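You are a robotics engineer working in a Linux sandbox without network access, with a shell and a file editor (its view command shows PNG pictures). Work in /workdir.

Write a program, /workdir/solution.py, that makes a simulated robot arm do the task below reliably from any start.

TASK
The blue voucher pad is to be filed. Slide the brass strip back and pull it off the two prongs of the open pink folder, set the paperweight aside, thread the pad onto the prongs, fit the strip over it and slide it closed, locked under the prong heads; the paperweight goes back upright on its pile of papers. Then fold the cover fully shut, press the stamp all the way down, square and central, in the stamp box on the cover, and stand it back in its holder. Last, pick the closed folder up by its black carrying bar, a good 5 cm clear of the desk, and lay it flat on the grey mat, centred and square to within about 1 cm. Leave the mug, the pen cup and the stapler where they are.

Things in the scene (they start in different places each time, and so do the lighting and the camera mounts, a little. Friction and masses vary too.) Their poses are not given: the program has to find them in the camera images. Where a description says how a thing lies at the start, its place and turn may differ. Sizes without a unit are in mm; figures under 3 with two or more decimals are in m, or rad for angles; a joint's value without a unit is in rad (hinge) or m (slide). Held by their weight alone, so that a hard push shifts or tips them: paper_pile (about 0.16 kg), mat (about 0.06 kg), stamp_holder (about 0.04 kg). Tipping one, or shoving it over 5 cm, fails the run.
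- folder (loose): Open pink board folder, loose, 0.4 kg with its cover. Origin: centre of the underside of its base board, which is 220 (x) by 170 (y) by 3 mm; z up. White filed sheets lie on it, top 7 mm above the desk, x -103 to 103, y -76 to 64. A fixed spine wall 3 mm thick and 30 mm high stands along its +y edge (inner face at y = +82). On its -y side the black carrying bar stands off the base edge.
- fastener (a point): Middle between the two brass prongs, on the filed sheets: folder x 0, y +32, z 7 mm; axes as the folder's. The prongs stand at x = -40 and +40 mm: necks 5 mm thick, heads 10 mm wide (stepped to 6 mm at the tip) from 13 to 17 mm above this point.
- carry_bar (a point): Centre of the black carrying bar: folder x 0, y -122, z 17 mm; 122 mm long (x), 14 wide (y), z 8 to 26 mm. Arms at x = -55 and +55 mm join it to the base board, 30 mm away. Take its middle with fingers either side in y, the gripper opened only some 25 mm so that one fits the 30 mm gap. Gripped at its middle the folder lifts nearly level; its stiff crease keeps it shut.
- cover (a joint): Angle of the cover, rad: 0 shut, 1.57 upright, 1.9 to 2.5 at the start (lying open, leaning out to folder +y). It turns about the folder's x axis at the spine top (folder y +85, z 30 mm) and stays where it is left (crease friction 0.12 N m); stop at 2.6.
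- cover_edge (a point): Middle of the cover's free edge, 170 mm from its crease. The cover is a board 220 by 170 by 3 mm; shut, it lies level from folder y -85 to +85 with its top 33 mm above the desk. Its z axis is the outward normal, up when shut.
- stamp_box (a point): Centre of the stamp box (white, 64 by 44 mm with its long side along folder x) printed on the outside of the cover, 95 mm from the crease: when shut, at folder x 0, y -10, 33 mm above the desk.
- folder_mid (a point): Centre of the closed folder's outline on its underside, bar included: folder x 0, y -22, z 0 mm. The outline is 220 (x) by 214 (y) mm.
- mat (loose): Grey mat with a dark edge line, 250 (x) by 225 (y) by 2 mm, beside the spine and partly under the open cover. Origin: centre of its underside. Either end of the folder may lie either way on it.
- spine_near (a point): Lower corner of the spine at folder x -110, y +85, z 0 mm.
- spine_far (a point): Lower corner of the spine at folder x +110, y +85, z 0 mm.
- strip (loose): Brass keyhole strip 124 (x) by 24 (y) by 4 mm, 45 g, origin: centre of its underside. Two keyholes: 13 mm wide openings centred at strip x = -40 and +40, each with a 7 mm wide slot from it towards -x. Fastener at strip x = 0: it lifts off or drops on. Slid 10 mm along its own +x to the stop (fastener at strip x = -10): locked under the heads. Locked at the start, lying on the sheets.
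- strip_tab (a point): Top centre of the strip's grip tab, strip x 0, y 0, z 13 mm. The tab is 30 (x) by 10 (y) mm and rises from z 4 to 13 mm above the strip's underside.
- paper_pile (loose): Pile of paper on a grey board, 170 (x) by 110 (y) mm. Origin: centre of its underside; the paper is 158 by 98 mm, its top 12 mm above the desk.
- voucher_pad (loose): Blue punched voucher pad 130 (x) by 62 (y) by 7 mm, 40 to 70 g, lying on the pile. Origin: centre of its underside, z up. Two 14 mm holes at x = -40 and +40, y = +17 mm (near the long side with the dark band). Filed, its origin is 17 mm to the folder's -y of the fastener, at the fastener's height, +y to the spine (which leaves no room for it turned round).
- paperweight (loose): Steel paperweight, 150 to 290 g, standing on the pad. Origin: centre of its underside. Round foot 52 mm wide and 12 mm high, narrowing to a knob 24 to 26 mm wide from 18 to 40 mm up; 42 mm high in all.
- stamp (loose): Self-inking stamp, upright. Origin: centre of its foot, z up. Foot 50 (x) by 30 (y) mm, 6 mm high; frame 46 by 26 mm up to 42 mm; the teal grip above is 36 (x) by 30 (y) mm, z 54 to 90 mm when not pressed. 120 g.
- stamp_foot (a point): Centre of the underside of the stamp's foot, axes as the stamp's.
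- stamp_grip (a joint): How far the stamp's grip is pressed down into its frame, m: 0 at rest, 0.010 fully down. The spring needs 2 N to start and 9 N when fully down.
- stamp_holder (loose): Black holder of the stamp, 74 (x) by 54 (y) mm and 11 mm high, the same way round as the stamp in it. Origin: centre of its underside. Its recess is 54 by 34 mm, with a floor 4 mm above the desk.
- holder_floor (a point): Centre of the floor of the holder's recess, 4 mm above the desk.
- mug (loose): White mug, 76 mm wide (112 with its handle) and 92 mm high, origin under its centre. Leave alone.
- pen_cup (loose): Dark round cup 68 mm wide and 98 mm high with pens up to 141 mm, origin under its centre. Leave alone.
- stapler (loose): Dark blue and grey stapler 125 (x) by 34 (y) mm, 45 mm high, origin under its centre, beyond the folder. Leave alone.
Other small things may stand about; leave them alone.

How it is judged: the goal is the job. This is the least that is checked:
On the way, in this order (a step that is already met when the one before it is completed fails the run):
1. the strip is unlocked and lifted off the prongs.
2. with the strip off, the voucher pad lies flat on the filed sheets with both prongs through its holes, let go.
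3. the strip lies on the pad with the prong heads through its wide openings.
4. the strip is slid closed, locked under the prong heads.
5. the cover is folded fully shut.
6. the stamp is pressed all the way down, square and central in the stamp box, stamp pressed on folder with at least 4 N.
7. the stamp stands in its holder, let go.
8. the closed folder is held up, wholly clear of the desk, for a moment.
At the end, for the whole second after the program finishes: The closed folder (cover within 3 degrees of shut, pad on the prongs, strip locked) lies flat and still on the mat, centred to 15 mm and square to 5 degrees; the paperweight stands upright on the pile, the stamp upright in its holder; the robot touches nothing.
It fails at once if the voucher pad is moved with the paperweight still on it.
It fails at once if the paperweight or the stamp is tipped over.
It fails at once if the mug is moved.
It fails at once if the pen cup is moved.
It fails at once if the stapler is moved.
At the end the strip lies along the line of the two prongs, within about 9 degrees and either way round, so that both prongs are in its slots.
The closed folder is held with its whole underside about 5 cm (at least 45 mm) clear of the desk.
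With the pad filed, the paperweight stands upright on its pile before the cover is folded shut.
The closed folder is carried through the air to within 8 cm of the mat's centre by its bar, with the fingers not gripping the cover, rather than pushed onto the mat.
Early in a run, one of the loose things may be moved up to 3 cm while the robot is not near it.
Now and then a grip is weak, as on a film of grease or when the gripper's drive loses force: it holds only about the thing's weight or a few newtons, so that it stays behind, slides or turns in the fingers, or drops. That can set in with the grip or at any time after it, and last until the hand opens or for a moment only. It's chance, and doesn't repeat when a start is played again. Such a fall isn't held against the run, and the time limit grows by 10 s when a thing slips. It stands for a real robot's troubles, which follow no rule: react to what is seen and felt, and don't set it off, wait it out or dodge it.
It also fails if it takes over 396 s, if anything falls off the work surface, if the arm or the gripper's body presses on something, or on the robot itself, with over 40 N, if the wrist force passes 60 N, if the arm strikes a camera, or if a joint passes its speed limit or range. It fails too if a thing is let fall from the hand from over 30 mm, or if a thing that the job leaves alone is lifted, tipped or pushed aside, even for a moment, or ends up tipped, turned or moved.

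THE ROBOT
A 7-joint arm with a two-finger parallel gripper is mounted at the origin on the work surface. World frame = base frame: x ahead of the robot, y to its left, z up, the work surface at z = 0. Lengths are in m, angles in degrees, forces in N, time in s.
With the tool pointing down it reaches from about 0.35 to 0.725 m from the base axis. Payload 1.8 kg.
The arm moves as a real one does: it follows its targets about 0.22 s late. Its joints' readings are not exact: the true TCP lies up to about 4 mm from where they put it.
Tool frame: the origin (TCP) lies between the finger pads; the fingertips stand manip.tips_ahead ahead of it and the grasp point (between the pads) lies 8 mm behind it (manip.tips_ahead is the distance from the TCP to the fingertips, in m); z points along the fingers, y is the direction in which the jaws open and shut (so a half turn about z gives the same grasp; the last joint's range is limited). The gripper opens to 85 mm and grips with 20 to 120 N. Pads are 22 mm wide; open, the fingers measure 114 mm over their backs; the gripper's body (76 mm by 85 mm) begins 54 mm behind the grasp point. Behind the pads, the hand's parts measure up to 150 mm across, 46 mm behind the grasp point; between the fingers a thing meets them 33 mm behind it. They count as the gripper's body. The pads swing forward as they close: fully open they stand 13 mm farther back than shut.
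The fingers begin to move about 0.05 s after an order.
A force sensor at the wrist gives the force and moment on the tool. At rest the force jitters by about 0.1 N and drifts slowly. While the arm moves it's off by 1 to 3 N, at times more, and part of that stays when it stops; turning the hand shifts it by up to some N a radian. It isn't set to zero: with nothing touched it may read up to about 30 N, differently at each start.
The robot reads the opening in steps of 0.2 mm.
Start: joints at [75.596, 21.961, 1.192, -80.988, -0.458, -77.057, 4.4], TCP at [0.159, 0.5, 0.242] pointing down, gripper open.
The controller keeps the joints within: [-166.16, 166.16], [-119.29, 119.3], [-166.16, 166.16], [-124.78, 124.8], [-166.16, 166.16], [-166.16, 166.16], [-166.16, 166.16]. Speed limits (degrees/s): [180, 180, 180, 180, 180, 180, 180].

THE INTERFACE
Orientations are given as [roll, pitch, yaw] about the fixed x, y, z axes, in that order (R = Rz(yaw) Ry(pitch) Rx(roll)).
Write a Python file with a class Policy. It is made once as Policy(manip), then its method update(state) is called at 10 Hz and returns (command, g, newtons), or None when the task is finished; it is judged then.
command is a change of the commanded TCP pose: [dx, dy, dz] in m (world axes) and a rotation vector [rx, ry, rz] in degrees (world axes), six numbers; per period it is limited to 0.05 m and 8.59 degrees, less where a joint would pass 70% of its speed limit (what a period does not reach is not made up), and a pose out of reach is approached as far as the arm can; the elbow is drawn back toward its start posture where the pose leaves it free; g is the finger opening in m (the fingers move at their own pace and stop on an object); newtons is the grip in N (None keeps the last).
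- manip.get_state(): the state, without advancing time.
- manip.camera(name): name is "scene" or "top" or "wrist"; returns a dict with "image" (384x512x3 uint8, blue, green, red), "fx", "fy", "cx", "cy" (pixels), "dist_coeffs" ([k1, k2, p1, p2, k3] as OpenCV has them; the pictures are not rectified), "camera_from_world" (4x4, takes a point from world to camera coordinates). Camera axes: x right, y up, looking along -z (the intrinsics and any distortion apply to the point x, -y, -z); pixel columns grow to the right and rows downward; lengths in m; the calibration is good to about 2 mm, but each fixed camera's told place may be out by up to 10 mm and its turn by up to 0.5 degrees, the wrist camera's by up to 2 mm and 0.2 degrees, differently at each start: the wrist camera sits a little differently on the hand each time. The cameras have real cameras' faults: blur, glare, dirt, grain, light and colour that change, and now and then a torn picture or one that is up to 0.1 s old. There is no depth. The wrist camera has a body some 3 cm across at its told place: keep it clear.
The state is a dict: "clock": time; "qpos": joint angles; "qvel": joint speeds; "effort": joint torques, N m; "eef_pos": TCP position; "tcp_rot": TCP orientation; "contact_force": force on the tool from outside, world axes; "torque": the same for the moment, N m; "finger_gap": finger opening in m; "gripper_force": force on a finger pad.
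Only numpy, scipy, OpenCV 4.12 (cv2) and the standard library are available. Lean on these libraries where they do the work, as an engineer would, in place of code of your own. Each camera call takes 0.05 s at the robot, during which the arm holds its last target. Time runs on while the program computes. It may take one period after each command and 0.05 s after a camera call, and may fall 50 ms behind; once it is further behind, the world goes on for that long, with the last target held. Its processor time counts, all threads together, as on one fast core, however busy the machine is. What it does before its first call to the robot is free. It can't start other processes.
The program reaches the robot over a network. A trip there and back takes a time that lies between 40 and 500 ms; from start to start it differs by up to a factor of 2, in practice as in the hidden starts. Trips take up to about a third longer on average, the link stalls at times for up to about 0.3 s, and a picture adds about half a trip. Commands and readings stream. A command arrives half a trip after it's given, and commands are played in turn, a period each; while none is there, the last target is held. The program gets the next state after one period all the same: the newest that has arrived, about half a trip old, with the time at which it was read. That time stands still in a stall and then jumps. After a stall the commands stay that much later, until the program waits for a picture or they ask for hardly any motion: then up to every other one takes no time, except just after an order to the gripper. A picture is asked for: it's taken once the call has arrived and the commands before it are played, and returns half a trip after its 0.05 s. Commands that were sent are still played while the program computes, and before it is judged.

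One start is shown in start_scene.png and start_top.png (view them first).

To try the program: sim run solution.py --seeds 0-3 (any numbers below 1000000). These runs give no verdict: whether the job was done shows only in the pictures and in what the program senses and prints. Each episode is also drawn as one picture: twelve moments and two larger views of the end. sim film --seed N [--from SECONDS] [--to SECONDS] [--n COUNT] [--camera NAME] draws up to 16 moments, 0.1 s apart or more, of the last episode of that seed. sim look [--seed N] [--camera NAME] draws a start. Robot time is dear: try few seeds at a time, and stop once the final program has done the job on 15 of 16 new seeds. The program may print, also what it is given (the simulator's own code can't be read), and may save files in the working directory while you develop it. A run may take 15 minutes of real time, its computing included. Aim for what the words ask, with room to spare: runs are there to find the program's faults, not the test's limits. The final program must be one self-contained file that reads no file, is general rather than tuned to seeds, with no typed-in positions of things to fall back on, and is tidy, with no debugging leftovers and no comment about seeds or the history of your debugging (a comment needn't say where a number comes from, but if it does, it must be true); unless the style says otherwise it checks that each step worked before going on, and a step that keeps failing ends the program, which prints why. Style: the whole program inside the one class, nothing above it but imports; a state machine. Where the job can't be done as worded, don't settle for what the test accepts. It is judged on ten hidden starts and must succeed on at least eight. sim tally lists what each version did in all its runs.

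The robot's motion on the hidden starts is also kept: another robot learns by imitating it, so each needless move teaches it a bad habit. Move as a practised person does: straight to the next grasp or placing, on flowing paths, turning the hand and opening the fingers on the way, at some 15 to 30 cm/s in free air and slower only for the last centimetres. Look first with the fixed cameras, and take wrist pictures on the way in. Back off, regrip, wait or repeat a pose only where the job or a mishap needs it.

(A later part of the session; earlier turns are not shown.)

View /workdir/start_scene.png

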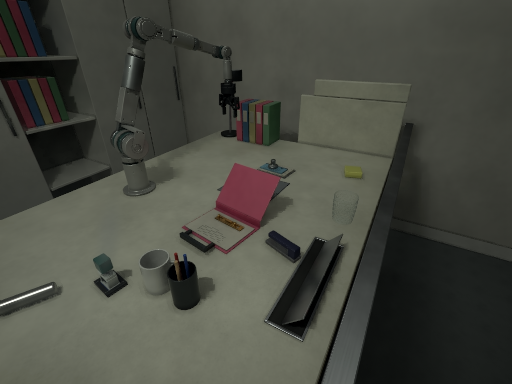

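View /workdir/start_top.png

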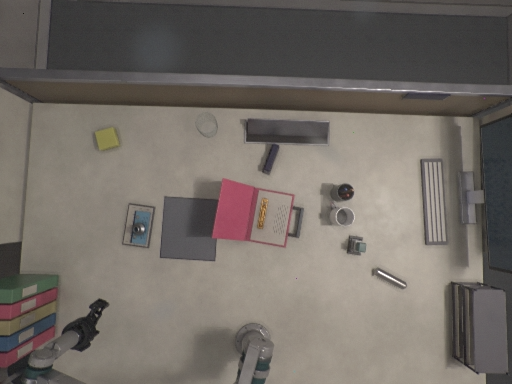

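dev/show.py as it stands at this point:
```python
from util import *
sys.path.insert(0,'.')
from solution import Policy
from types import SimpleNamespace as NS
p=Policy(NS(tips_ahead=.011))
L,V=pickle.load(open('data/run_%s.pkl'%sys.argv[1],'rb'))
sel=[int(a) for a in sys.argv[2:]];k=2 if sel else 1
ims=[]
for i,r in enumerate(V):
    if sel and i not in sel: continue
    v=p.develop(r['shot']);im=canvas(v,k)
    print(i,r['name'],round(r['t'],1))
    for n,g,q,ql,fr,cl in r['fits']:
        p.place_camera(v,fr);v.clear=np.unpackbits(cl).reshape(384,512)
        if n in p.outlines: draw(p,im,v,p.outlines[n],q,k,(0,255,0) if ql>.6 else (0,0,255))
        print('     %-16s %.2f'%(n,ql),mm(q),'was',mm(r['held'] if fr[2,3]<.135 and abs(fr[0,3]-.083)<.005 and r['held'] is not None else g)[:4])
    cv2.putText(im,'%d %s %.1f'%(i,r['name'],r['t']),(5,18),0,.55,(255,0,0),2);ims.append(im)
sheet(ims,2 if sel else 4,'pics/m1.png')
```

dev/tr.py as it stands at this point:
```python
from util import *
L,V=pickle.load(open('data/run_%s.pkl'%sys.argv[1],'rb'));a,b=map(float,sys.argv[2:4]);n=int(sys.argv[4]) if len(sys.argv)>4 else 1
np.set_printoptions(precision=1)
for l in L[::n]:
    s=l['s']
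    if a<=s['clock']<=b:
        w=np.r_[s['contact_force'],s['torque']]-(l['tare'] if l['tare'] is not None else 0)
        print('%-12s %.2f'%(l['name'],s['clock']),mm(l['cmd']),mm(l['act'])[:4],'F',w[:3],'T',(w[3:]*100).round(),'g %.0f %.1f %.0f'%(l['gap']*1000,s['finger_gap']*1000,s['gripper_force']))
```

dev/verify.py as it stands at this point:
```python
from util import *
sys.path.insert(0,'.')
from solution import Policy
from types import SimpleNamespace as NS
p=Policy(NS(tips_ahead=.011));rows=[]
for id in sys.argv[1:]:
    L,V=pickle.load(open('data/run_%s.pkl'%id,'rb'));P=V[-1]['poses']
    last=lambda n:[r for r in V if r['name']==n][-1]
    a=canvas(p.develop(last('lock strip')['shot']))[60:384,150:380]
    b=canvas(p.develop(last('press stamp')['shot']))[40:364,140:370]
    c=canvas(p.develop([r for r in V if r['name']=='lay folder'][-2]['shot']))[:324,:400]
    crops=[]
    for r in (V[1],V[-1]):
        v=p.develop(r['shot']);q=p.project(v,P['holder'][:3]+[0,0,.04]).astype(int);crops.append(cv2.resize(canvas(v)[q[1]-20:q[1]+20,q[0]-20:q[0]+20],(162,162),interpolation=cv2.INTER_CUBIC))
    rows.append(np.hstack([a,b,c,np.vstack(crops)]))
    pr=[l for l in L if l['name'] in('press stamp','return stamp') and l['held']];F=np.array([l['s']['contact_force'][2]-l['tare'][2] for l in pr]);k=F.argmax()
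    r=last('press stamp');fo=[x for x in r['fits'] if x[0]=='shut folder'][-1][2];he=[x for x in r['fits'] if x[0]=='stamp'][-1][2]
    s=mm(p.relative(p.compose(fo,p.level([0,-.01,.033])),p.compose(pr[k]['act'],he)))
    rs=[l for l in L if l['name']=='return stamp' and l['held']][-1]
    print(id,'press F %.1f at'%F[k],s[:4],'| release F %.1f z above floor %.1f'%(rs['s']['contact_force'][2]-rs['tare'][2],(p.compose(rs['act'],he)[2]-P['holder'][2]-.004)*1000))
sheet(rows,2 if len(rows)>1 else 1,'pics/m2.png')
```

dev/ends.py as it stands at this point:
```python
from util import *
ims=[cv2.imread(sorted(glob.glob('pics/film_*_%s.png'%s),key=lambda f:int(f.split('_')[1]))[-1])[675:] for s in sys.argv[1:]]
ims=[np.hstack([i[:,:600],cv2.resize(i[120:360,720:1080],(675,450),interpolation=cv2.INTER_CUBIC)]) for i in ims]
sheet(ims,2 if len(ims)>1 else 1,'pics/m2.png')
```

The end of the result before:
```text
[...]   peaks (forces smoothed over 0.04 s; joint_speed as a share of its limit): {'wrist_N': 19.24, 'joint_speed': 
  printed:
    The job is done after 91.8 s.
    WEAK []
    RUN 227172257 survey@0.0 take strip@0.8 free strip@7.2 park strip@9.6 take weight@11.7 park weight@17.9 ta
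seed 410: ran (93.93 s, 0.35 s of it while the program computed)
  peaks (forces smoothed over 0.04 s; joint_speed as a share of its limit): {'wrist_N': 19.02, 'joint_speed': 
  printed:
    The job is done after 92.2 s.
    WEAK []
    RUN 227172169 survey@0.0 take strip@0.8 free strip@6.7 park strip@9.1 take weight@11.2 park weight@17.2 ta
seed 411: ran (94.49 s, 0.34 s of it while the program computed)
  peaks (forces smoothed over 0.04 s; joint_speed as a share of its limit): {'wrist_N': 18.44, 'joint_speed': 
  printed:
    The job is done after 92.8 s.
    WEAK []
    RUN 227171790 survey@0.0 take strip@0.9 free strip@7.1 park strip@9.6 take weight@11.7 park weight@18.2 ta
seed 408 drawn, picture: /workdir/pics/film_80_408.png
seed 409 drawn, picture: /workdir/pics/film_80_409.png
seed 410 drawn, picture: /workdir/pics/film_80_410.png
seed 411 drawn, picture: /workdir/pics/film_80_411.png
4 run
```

```bash
cd /workdir && python3 dev/show.py 226611421 | grep -A60 -E "^[0-9]+ take stamp" | grep -E "holder|stamp|\?" | cut -c1-130; python3 - <<'E'
import pickle,subprocess
L,V=pickle.load(open('/workdir/data/run_226611421.pkl','rb'))
subprocess.run(['python3','dev/crop.py','holder']+['226611421:%d'%i for i,r in enumerate(V) if r['name']=='return stamp' and r['fits']],stdout=subprocess.DEVNULL)
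E
python3 dev/tr.py 226611421 86.5 96 3 | cut -c1-150
```

View /workdir/pics/m1.png

```text
13 take stamp 72.4
     stamp in holder  0.75 [ 422.59 -446.44   -0.39   17.63    0.      0.  ] was [ 422.35 -446.82   -0.39   17.65]
14 take stamp 72.8
15 press stamp 79.2
     stamp            0.79 [  0.42   0.   -73.51   0.    -0.01   0.03] was [  0.34   0.   -73.87   0.  ]
16 return stamp 85.5
     stamp            1.00 [  0.49   0.   -73.57   0.    -0.01   0.03] was [  0.42   0.   -73.51   0.  ]
     holder           0.72 [ 419.05 -446.56   -0.39   18.22    0.      0.  ] was [ 420.59 -445.44   -0.39   17.63]
     holder rim       0.00 [ 419.03 -446.53   -0.39   18.09    0.      0.  ] was [ 419.05 -446.56   -0.39   18.22]
     holder floor     1.00 [ 419.04 -446.57   -0.39   18.24    0.      0.  ] was [ 419.05 -446.56   -0.39   18.22]
17 return stamp 89.3
     stamp            0.93 [  0.52   0.   -73.56   0.    -0.01   0.03] was [  0.49   0.   -73.57   0.  ]
     holder           0.71 [ 422.6  -444.81   -0.39   16.98    0.      0.  ] was [ 422.04 -445.55   -0.39   18.16]
     holder rim       1.00 [ 422.61 -444.81   -0.39   16.99    0.      0.  ] was [ 422.6  -444.81   -0.39   16.98]
     holder floor     0.32 [ 423.99 -444.43   -0.39   17.07    0.      0.  ] was [ 422.6  -444.81   -0.39   16.98]
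18 return stamp 93.0
     stamp            0.88 [  0.57   0.   -73.45   0.    -0.01   0.03] was [  0.52   0.   -73.56   0.  ]
     holder           0.69 [ 422.57 -444.99   -0.39   16.34    0.      0.  ] was [ 422.3  -445.62   -0.39   17.03]
     holder rim       1.00 [ 422.57 -444.98   -0.39   16.31    0.      0.  ] was [ 422.57 -444.99   -0.39   16.34]
     holder floor     1.00 [ 420.68 -445.6    -0.39   16.56    0.      0.  ] was [ 422.57 -444.99   -0.39   16.34]
19 take stamp 105.0
     stamp            0.88 [ 547.58 -157.58   32.67  -14.64    0.     -0.  ] was [ 547.66 -157.35   32.67  -14.44]
20 return stamp 110.8
     stamp            0.84 [  0.27   0.   -73.82   0.     0.01   0.  ] was [  0.03   0.   -73.9    0.  ]
     holder           0.70 [ 422.24 -444.78   -0.39   16.19    0.      0.  ] was [ 421.63 -445.29   -0.39   16.43]
     holder rim       1.00 [ 422.24 -444.78   -0.39   16.19    0.      0.  ] was [ 422.24 -444.78   -0.39   16.19]
     holder floor     0.00 [ 422.26 -444.93   -0.39   16.34    0.      0.  ] was [ 422.24 -444.78   -0.39   16.19]
return stamp 86.56 [ 418.6 -446.7   87.2   18.2    0.    -0. ] [ 421.7 -446.6  110.4   17.7] F [-0.6 -0.1  0.5] T [ 2. -2.  0.] g 0 29.1 52
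return stamp 86.89 [ 418.6 -446.7   86.6   18.2    0.    -0. ] [ 419.8 -446.3   96.5   18. ] F [-0.3 -0.3  0.5] T [3. 0. 1.] g 0 29.1 52
return stamp 87.19 [ 418.6 -446.7   81.8   18.2    0.    -0. ] [ 418.5 -446.7   87.8   18.1] F [-0.6 -0.5 -0. ] T [ 3. -2.  4.] g 0 29.1 52
return stamp 87.51 [ 418.6 -446.7   80.2   18.2    0.    -0. ] [ 418.3 -447.    86.2   18.1] F [-0.6  0.1  0.1] T [-0. -2.  1.] g 0 29.1 52
return stamp 87.81 [ 418.6 -446.7   79.2   18.2    0.    -0. ] [ 418.7 -446.5   83.1   18.4] F [-0.8 -0.4  3.7] T [-0. 13.  2.] g 0 29.1 52
return stamp 88.08 [ 418.6 -446.7   79.5   18.2    0.    -0. ] [ 418.6 -446.7   80.7   18.2] F [-0.7 -0.2  5.4] T [ 8. 14.  2.] g 0 29.1 53
return stamp 88.39 [ 418.6 -446.7   94.2   18.2    0.    -0. ] [ 418.6 -446.7   79.6   18.2] F [-0.4 -0.   6.1] T [ 8. 16.  2.] g 0 29.1 53
return stamp 88.70 [ 418.6 -446.7  110.8   18.2    0.    -0. ] [ 418.6 -446.6   79.7   18.3] F [-0.1 -0.6  5.7] T [-6.  4.  3.] g 0 29.1 53
return stamp 89.00 [ 418.6 -446.7  112.1   18.2    0.    -0. ] [ 416.4 -442.9   90.4   18.1] F [-1.2  0.4  0.2] T [1. 1. 3.] g 0 29.1 52
return stamp 89.30 [ 418.7 -446.6  111.8   18.1    0.    -0. ] [ 418.7 -446.3  111.9   18.2] F [-0.1  0.2  0.1] T [ 1. -1.  1.] g 0 29.1 52
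return stamp 90.03 [ 422.7 -445.    97.7   17.4    0.    -0. ] [ 418.4 -446.7  112.    18.1] F [0.2 0.2 0.2] T [ 0.  0. -2.] g 0 29.1 52
return stamp 90.36 [ 424.7 -444.1   87.3   17.     0.    -0. ] [ 418.7 -447.   112.    18. ] F [-0.   0.1  0.4] T [-0.  1.  0.] g 0 29.1 52
return stamp 90.63 [ 424.7 -444.1   86.6   17.     0.    -0. ] [ 422.3 -447.4   99.3   17.2] F [-0.4  0.5  0.2] T [ 1. -1.  0.] g 0 29.1 52
return stamp 90.92 [ 424.7 -444.1   82.6   17.     0.    -0. ] [ 424.8 -443.8   88.6   17.1] F [0.1 0.6 0.5] T [ 1. -1. -0.] g 0 29.1 52
return stamp 91.25 [ 424.7 -444.1   80.6   17.     0.    -0. ] [ 426.1 -442.8   86.6   17.2] F [-0.4  0.2  0.6] T [ 3. -2.  1.] g 0 29.1 52
return stamp 91.55 [ 424.7 -444.1   79.6   17.     0.    -0. ] [ 425.8 -443.5   83.5   17.1] F [-0.4  1.2  4. ] T [20. -2.  1.] g 0 29.1 52
return stamp 91.83 [ 424.7 -444.1   79.9   17.     0.    -0. ] [ 425.6 -443.6   81.2   17. ] F [-0.6  1.3  5.6] T [ 33. -10.   4.] g 0 29.1 53
return stamp 92.16 [ 424.7 -444.1   94.6   17.     0.    -0. ] [ 425.5 -443.7   79.9   17. ] F [0.4 1.4 6.3] T [ 41. -24.   3.] g 0 29.1 53
return stamp 92.46 [ 424.7 -444.1  111.    17.     0.    -0. ] [ 425.2 -444.1   79.9   17. ] F [0.9 1.1 6.5] T [ 34. -33.   0.] g 0 29.1 53
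return stamp 92.74 [ 424.7 -444.1  112.1   17.     0.    -0. ] [ 419.5 -443.8   89.9   16.8] F [-0.4  0.5  0.1] T [ 4. -2. -1.] g 0 29.1 52
return stamp 93.05 [ 424.6 -444.1  111.8   17.     0.    -0. ] [ 424.7 -444.   111.9   17. ] F [-0.1  0.8  0.7] T [ 2.  2. -1.] g 0 29.1 52
return stamp 93.74 [ 421.  -445.4   97.6   16.6    0.    -0. ] [ 424.8 -444.   112.1   17. ] F [-0.2  0.3 -0.1] T [ 1. -2.  1.] g 0 29.1 52
return stamp 94.09 [ 419.2 -446.    87.2   16.4    0.    -0. ] [ 425.3 -444.3  112.    17. ] F [-0.8  0.6 -0.4] T [-2. -1.  2.] g 0 29.1 52
return stamp 94.36 [ 419.2 -446.    86.5   16.4    0.    -0. ] [ 424.2 -443.6  100.3   16.9] F [-0.4  0.  -0.7] T [-0. -1.  2.] g 0 29.1 52
return stamp 94.68 [ 419.2 -446.    82.4   16.4    0.    -0. ] [ 418.2 -446.9   88.3   16.3] F [-0.2 -0.4  0.3] T [0. 1. 2.] g 0 29.1 52
return stamp 95.00 [ 419.2 -446.    80.6   16.4    0.    -0. ] [ 417.8 -447.3   86.6   16.3] F [-0.   0.5  0.7] T [ 2.  1. -0.] g 0 29.1 52
return stamp 95.30 [ 419.2 -446.    78.5   16.4    0.    -0. ] [ 418.9 -446.7   83.5   16.1] F [-0.4  0.6  3.7] T [ 7. 23. -2.] g 0 29.1 53
return stamp 95.58 [ 419.2 -446.    78.5   16.4    0.    -0. ] [ 418.9 -446.7   81.1   16.3] F [-0.4  0.9  5. ] T [12. 25. -2.] g 0 29.1 53
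return stamp 95.88 [ 419.2 -446.    87.5   16.4    0.    -0. ] [ 418.9 -446.6   79.3   16.4] F [-0.6  1.2  6.1] T [10. 27. -4.] g 0 29.1 53
```

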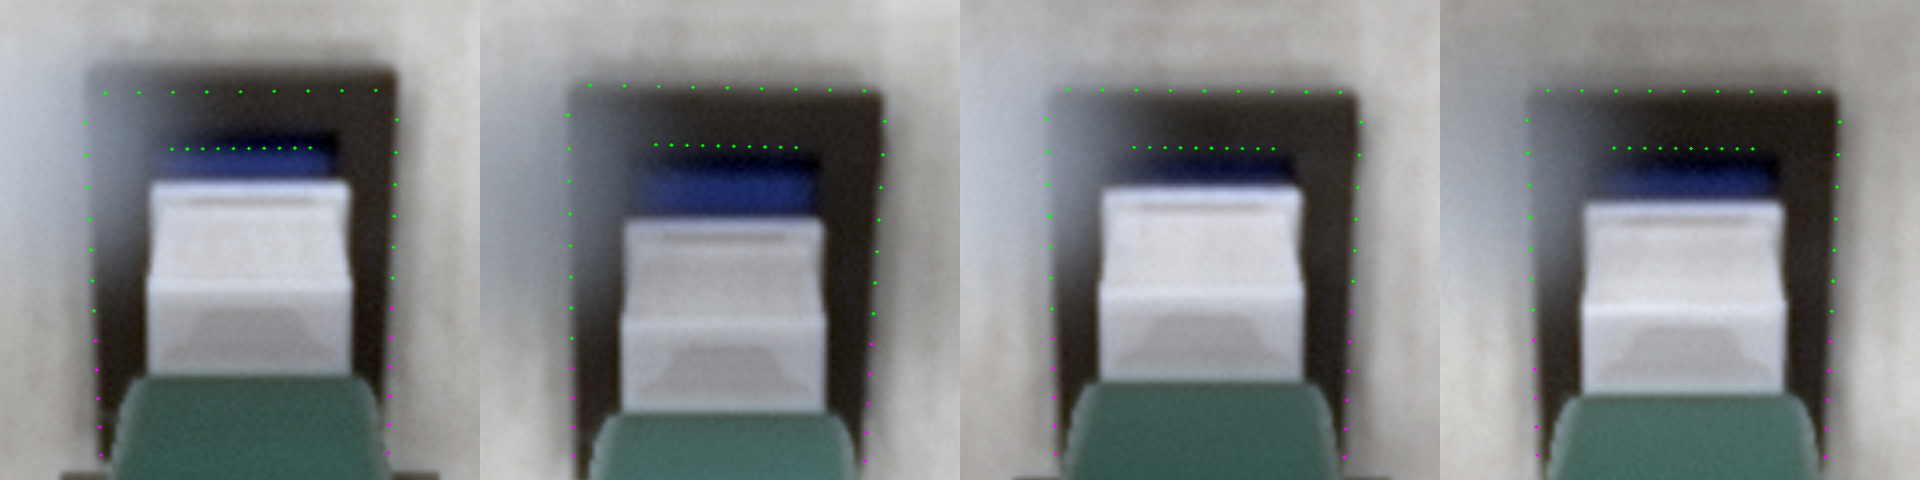

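```bash
cd /workdir && md5sum solution.py; sim run solution.py --seeds 412-415 | tee -a dev/runs.log; I="226329319 226329465 226329170 226329232 226611251 226611555 226611421 226611250 227172666 227172257 227172169 227171790"; python3 dev/verify.py $I; cp pics/m2.png pics/m3.png; python3 dev/check.py $I; python3 dev/ends.py 412 413 414 415; sim tally
```

View /workdir/pics/m3.png

View /workdir/pics/m1.png

View /workdir/pics/m2.png

```text
cb095bba46406123a196e2e51ca4937b  solution.py
seed 412: ran (88.72 s, 0.42 s of it while the program computed)
  peaks (forces smoothed over 0.04 s; joint_speed as a share of its limit): {'wrist_N': 18.2, 'joint_speed': 0.33}
  printed:
    The job is done after 87.3 s.
seed 413: ran (100.48 s, 0.3 s of it while the program computed)
  peaks (forces smoothed over 0.04 s; joint_speed as a share of its limit): {'wrist_N': 18.39, 'joint_speed': 0.31}
  printed:
    24.8 s, thread pad: the pad has slipped out of the fingers
    The job is done after 99.1 s.
seed 414: ran (101.94 s, 0.4 s of it while the program computed)
  peaks (forces smoothed over 0.04 s; joint_speed as a share of its limit): {'wrist_N': 20.44, 'joint_speed': 0.22}
  printed:
    The job is done after 100.5 s.
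seed 415: ran (98.15 s, 0.24 s of it while the program computed)
  peaks (forces smoothed over 0.04 s; joint_speed as a share of its limit): {'wrist_N': 21.18, 'joint_speed': 0.49}
  printed:
    The job is done after 96.7 s.
seed 412 drawn, picture: /workdir/pics/film_84_412.png
seed 413 drawn, picture: /workdir/pics/film_84_413.png
seed 414 drawn, picture: /workdir/pics/film_84_414.png
seed 415 drawn, picture: /workdir/pics/film_84_415.png
4 run
226329319 press F 17.9 at [ 1.32 -1.92 -9.71  0.08] | release F -0.1 z above floor 0.8
226329465 press F 19.5 at [ 0.55 -1.16 -9.83  0.02] | release F -0.2 z above floor 1.3
226329170 press F 19.4 at [  0.58   0.01 -10.51   0.12] | release F -0.6 z above floor 0.5
226329232 press F 19.0 at [  0.51  -0.22 -10.13  -0.01] | release F 1.6 z above floor 0.8
226611251 press F 20.7 at [  0.67  -0.43 -10.6    0.11] | release F 0.4 z above floor 0.5
226611555 press F 18.2 at [  0.86  -1.63 -10.84  -0.01] | release F 1.0 z above floor -0.1
226611421 press F 18.0 at [  1.21  -0.51 -10.33   0.1 ] | release F -0.6 z above floor 1.1
226611250 press F 19.6 at [  0.29  -0.23 -10.27   0.02] | release F 0.4 z above floor 0.4
227172666 press F 20.7 at [  0.6   -0.06 -10.54   0.3 ] | release F 0.3 z above floor 0.6
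227172257 press F 19.1 at [  0.13   0.03 -10.61   0.04] | release F -0.3 z above floor 0.8
227172169 press F 19.2 at [  0.45  -0.03 -10.16   0.04] | release F 0.8 z above floor 1.3
227171790 press F 18.4 at [  1.52  -0.44 -10.58   0.08] | release F -0.3 z above floor 1.2
226329319 mug [-0.  0.] pen cup [-0.1  0. ] holder [-1.4  1.3] lift 84 touch at -1 onmat [ 2.22  3.53 -0.18] q1.00
226329465 mug [-0.1 -0.1] pen cup [-0.1  0. ] holder [-1.1  1. ] lift 84 touch at 0 onmat [ 0.96  1.89 -0.25] q1.00
226329170 mug [-0.  -0.4] pen cup [-0.6  0.7] holder [-1.1  0.8] lift 85 touch at 1 onmat [-0.11  0.97  0.08] q1.00
226329232 mug [0.2 0.1] pen cup [ 0.1 -0. ] holder [-0.3  0.6] lift 84 touch at 0 onmat [1.87 0.17 0.07] q1.00
226611251 mug [-0.6 -0.4] pen cup [-1.   0.5] holder [-1.2 -0.2] lift 84 touch at 0 onmat [ 1.4  -1.45  0.06] q1.00
226611555 mug [ 0.1 -0.2] pen cup [ 0.2 -0.3] holder [-1.6  0.6] lift 84 touch at -1 onmat [ 3.26  0.61 -0.23] q1.00
226611421 mug [-0.1  0.1] pen cup [ 0.1 -0.1] holder [-1.2  1.1] lift 84 touch at 0 onmat [ 1.32 -0.76 -0.02] q1.00
226611250 mug [0.  0.1] pen cup [0. 0.] holder [-0.   0.7] lift 84 touch at 0 onmat [1.52 0.76 0.07] q1.00
227172666 mug [ 0.2 -0.1] pen cup [0.2 0.1] holder [-0.1 -0.2] lift 84 touch at 1 onmat [2.02 3.43 0.08] q1.00
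227172257 mug [-0.7 -1. ] pen cup [-0.6  0.4] holder [-3. -0.] lift 84 touch at 0 onmat [1.43 0.02 0.11] q1.00
227172169 mug [0.2 0.4] pen cup [-0.5  0.1] holder [-0.4  0.5] lift 84 touch at 0 onmat [ 1.93  0.75 -0.16] q1.00
227171790 mug [ 0.2 -0.9] pen cup [0.1 0.4] holder [-1.3  0.5] lift 84 touch at 0 onmat [ 2.09  2.05 -0.19] q1.00
versions 1-3: 22 runs
version 4, dev/logged.py: 2 runs, on seeds 0-1; peak wrist force 33 N, highest fall 8 mm, largest shift of a thing to be left alone 139 mm
version 5, dev/logged.py: 4 runs, on seeds 0-3; peak wrist force 22 N, highest fall 2 mm, largest shift of a thing to be left alone 0 mm
version 6, dev/logged.py: 4 runs, on seeds 4-7; peak wrist force 33 N, highest fall 1 mm, largest shift of a thing to be left alone 0 mm
version 7, dev/logged.py: 4 runs, on seeds 8-11; peak wrist force 20 N, highest fall 11 mm, largest shift of a thing to be left alone 0 mm
version 8, dev/logged.py: 4 runs, on seeds 12,16,18-19; peak wrist force 20 N, highest fall 2 mm, largest shift of a thing to be left alone 0 mm
version 9, dev/logged.py: 4 runs, on seeds 100-103; peak wrist force 20 N, highest fall 4 mm, largest shift of a thing to be left alone 0 mm
version 10, dev/logged.py: 4 runs, on seeds 102,104-106; peak wrist force 21 N, highest fall 0 mm, largest shift of a thing to be left alone 0 mm
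version 11, dev/logged.py: 8 runs, on seeds 200-207; peak wrist force 21 N, highest fall 1 mm, largest shift of a thing to be left alone 2 mm
version 12, dev/logged.py: 4 runs, on seeds 205,207-209; peak wrist force 18 N, highest fall 1 mm, largest shift of a thing to be left alone 0 mm
version 13, dev/logged.py: 8 runs, on seeds 300-307; peak wrist force 20 N, highest fall 1 mm, largest shift of a thing to be left alone 0 mm
version 14, dev/logged.py: 12 runs, on seeds 400-411; peak wrist force 21 N, highest fall 0 mm, largest shift of a thing to be left alone 0 mm
version 15, solution.py as it stands: 4 runs, on seeds 412-415; peak wrist force 21 N, highest fall 0 mm, largest shift of a thing to be left alone 0 mm
```

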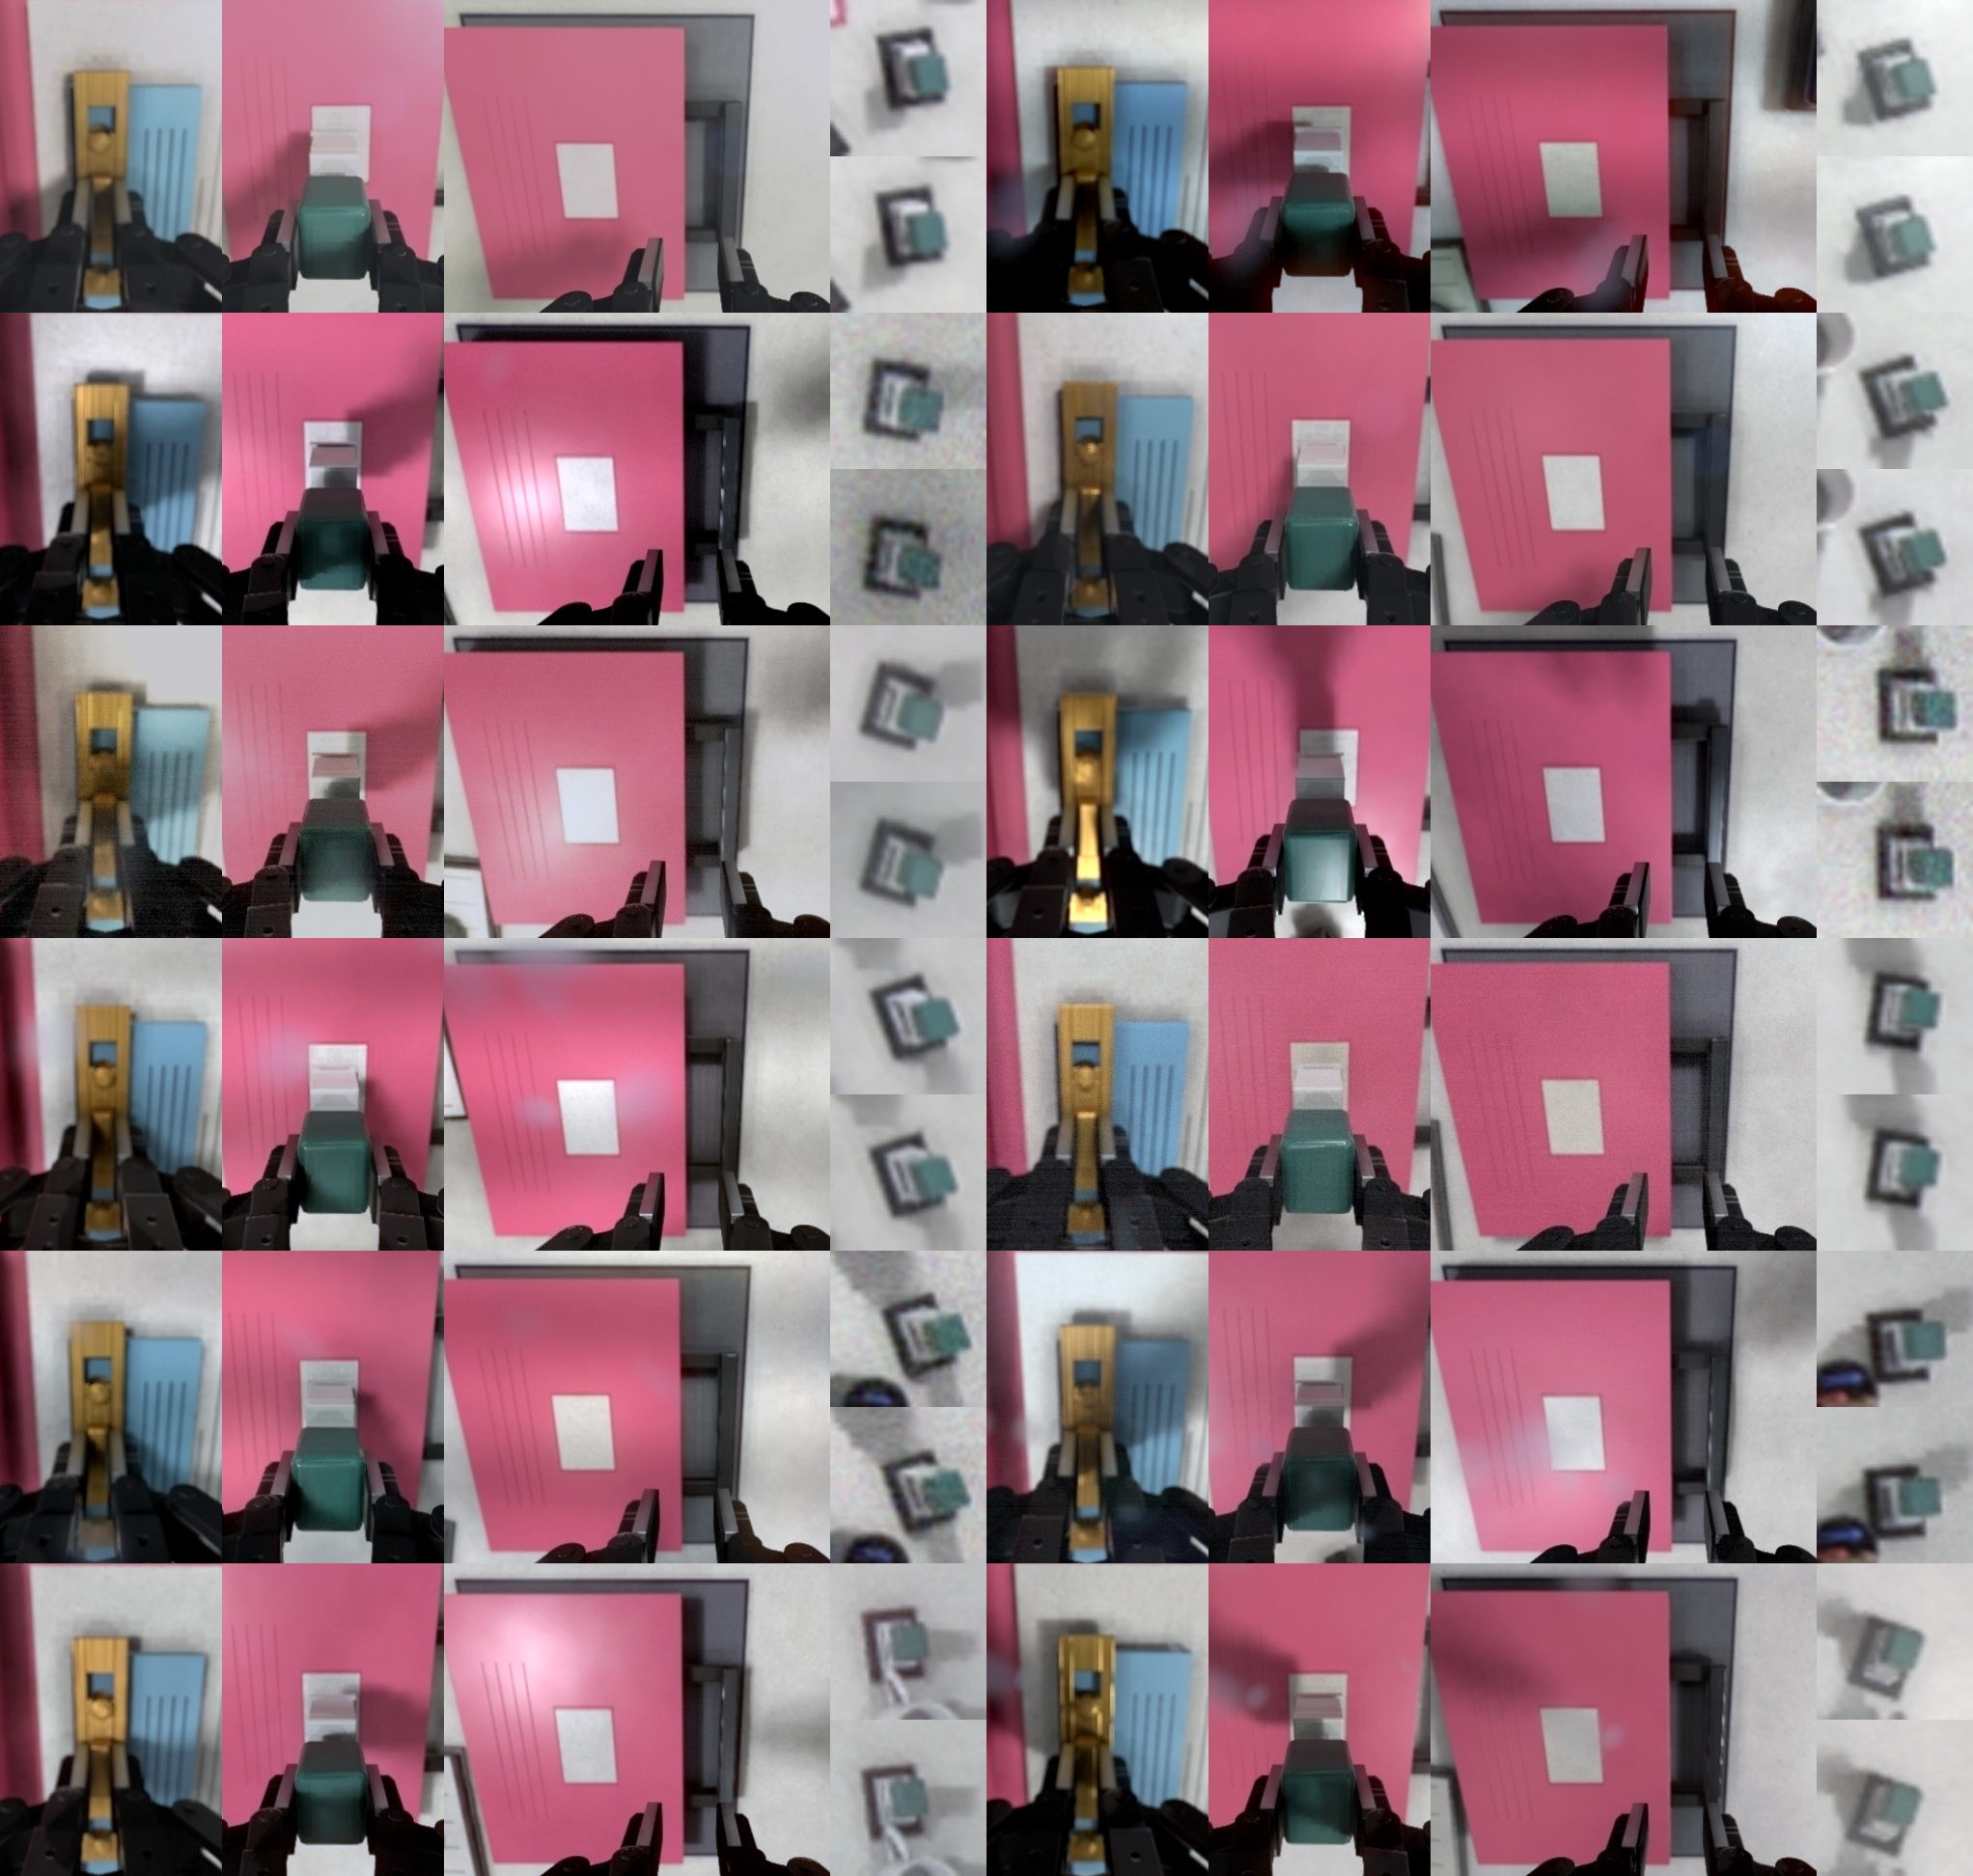

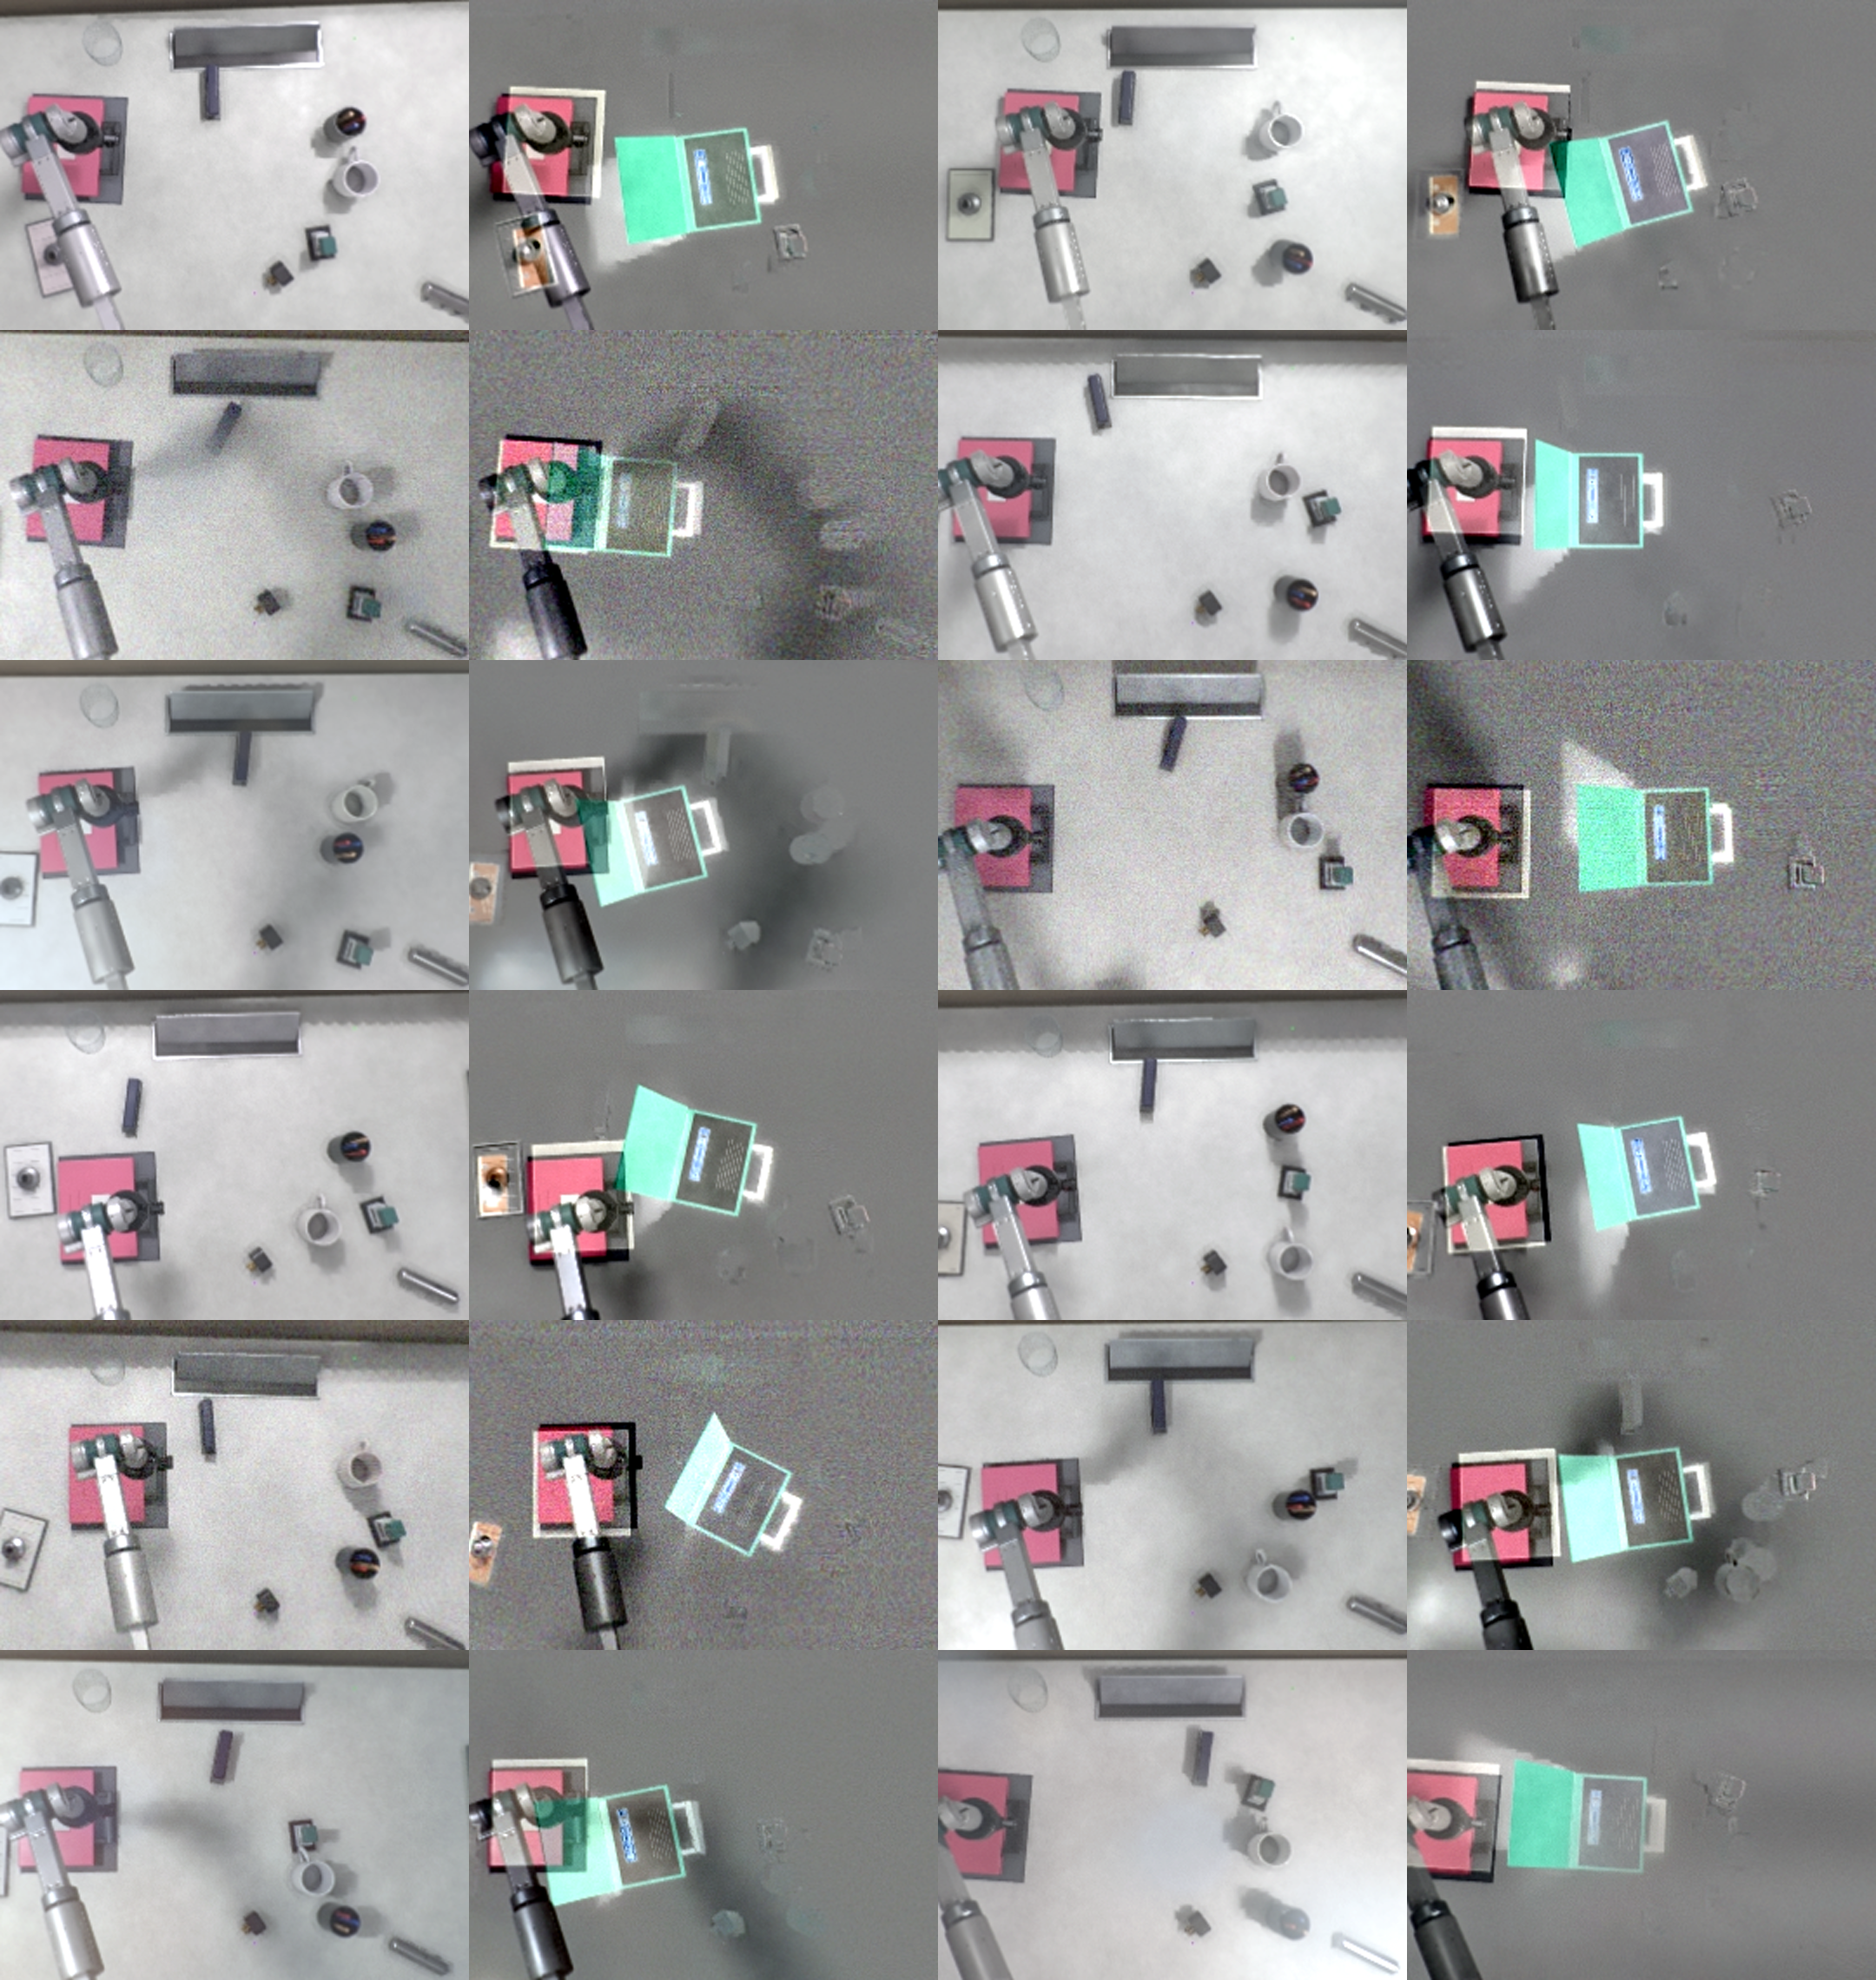

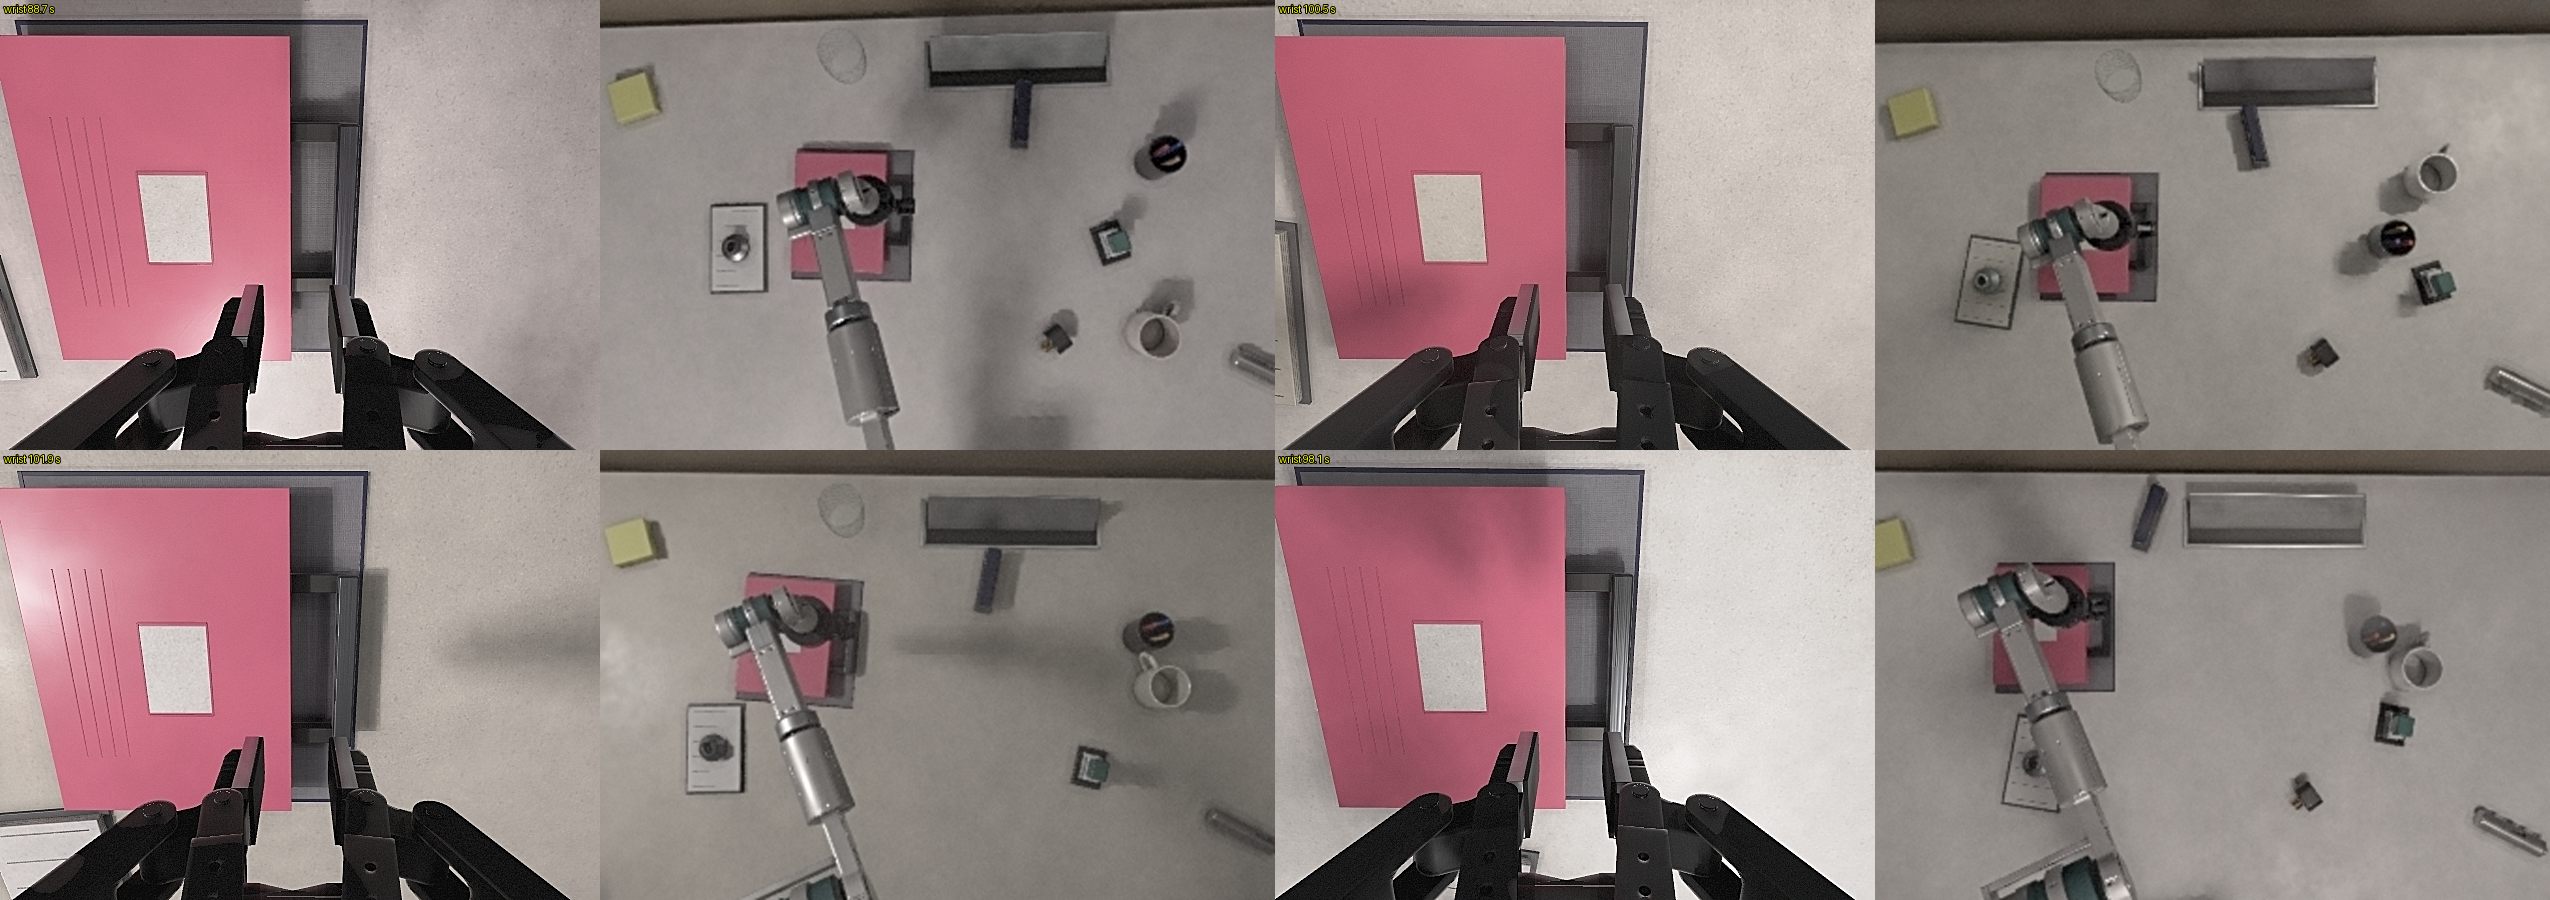

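```bash
cd /workdir && md5sum solution.py; wc -l solution.py; grep -nE '^[^ ]' solution.py; grep -niE 'seed|debug|todo|open\(|pickle|imwrite' solution.py; grep -c 'print(' solution.py
```

```text
cb095bba46406123a196e2e51ca4937b  solution.py
1320 solution.py
1:from collections import Counter
2:from types import SimpleNamespace
4:import cv2
5:import numpy as np
6:from scipy.ndimage import gaussian_filter1d
7:from scipy.spatial.transform import Rotation
10:class Policy:
6
```

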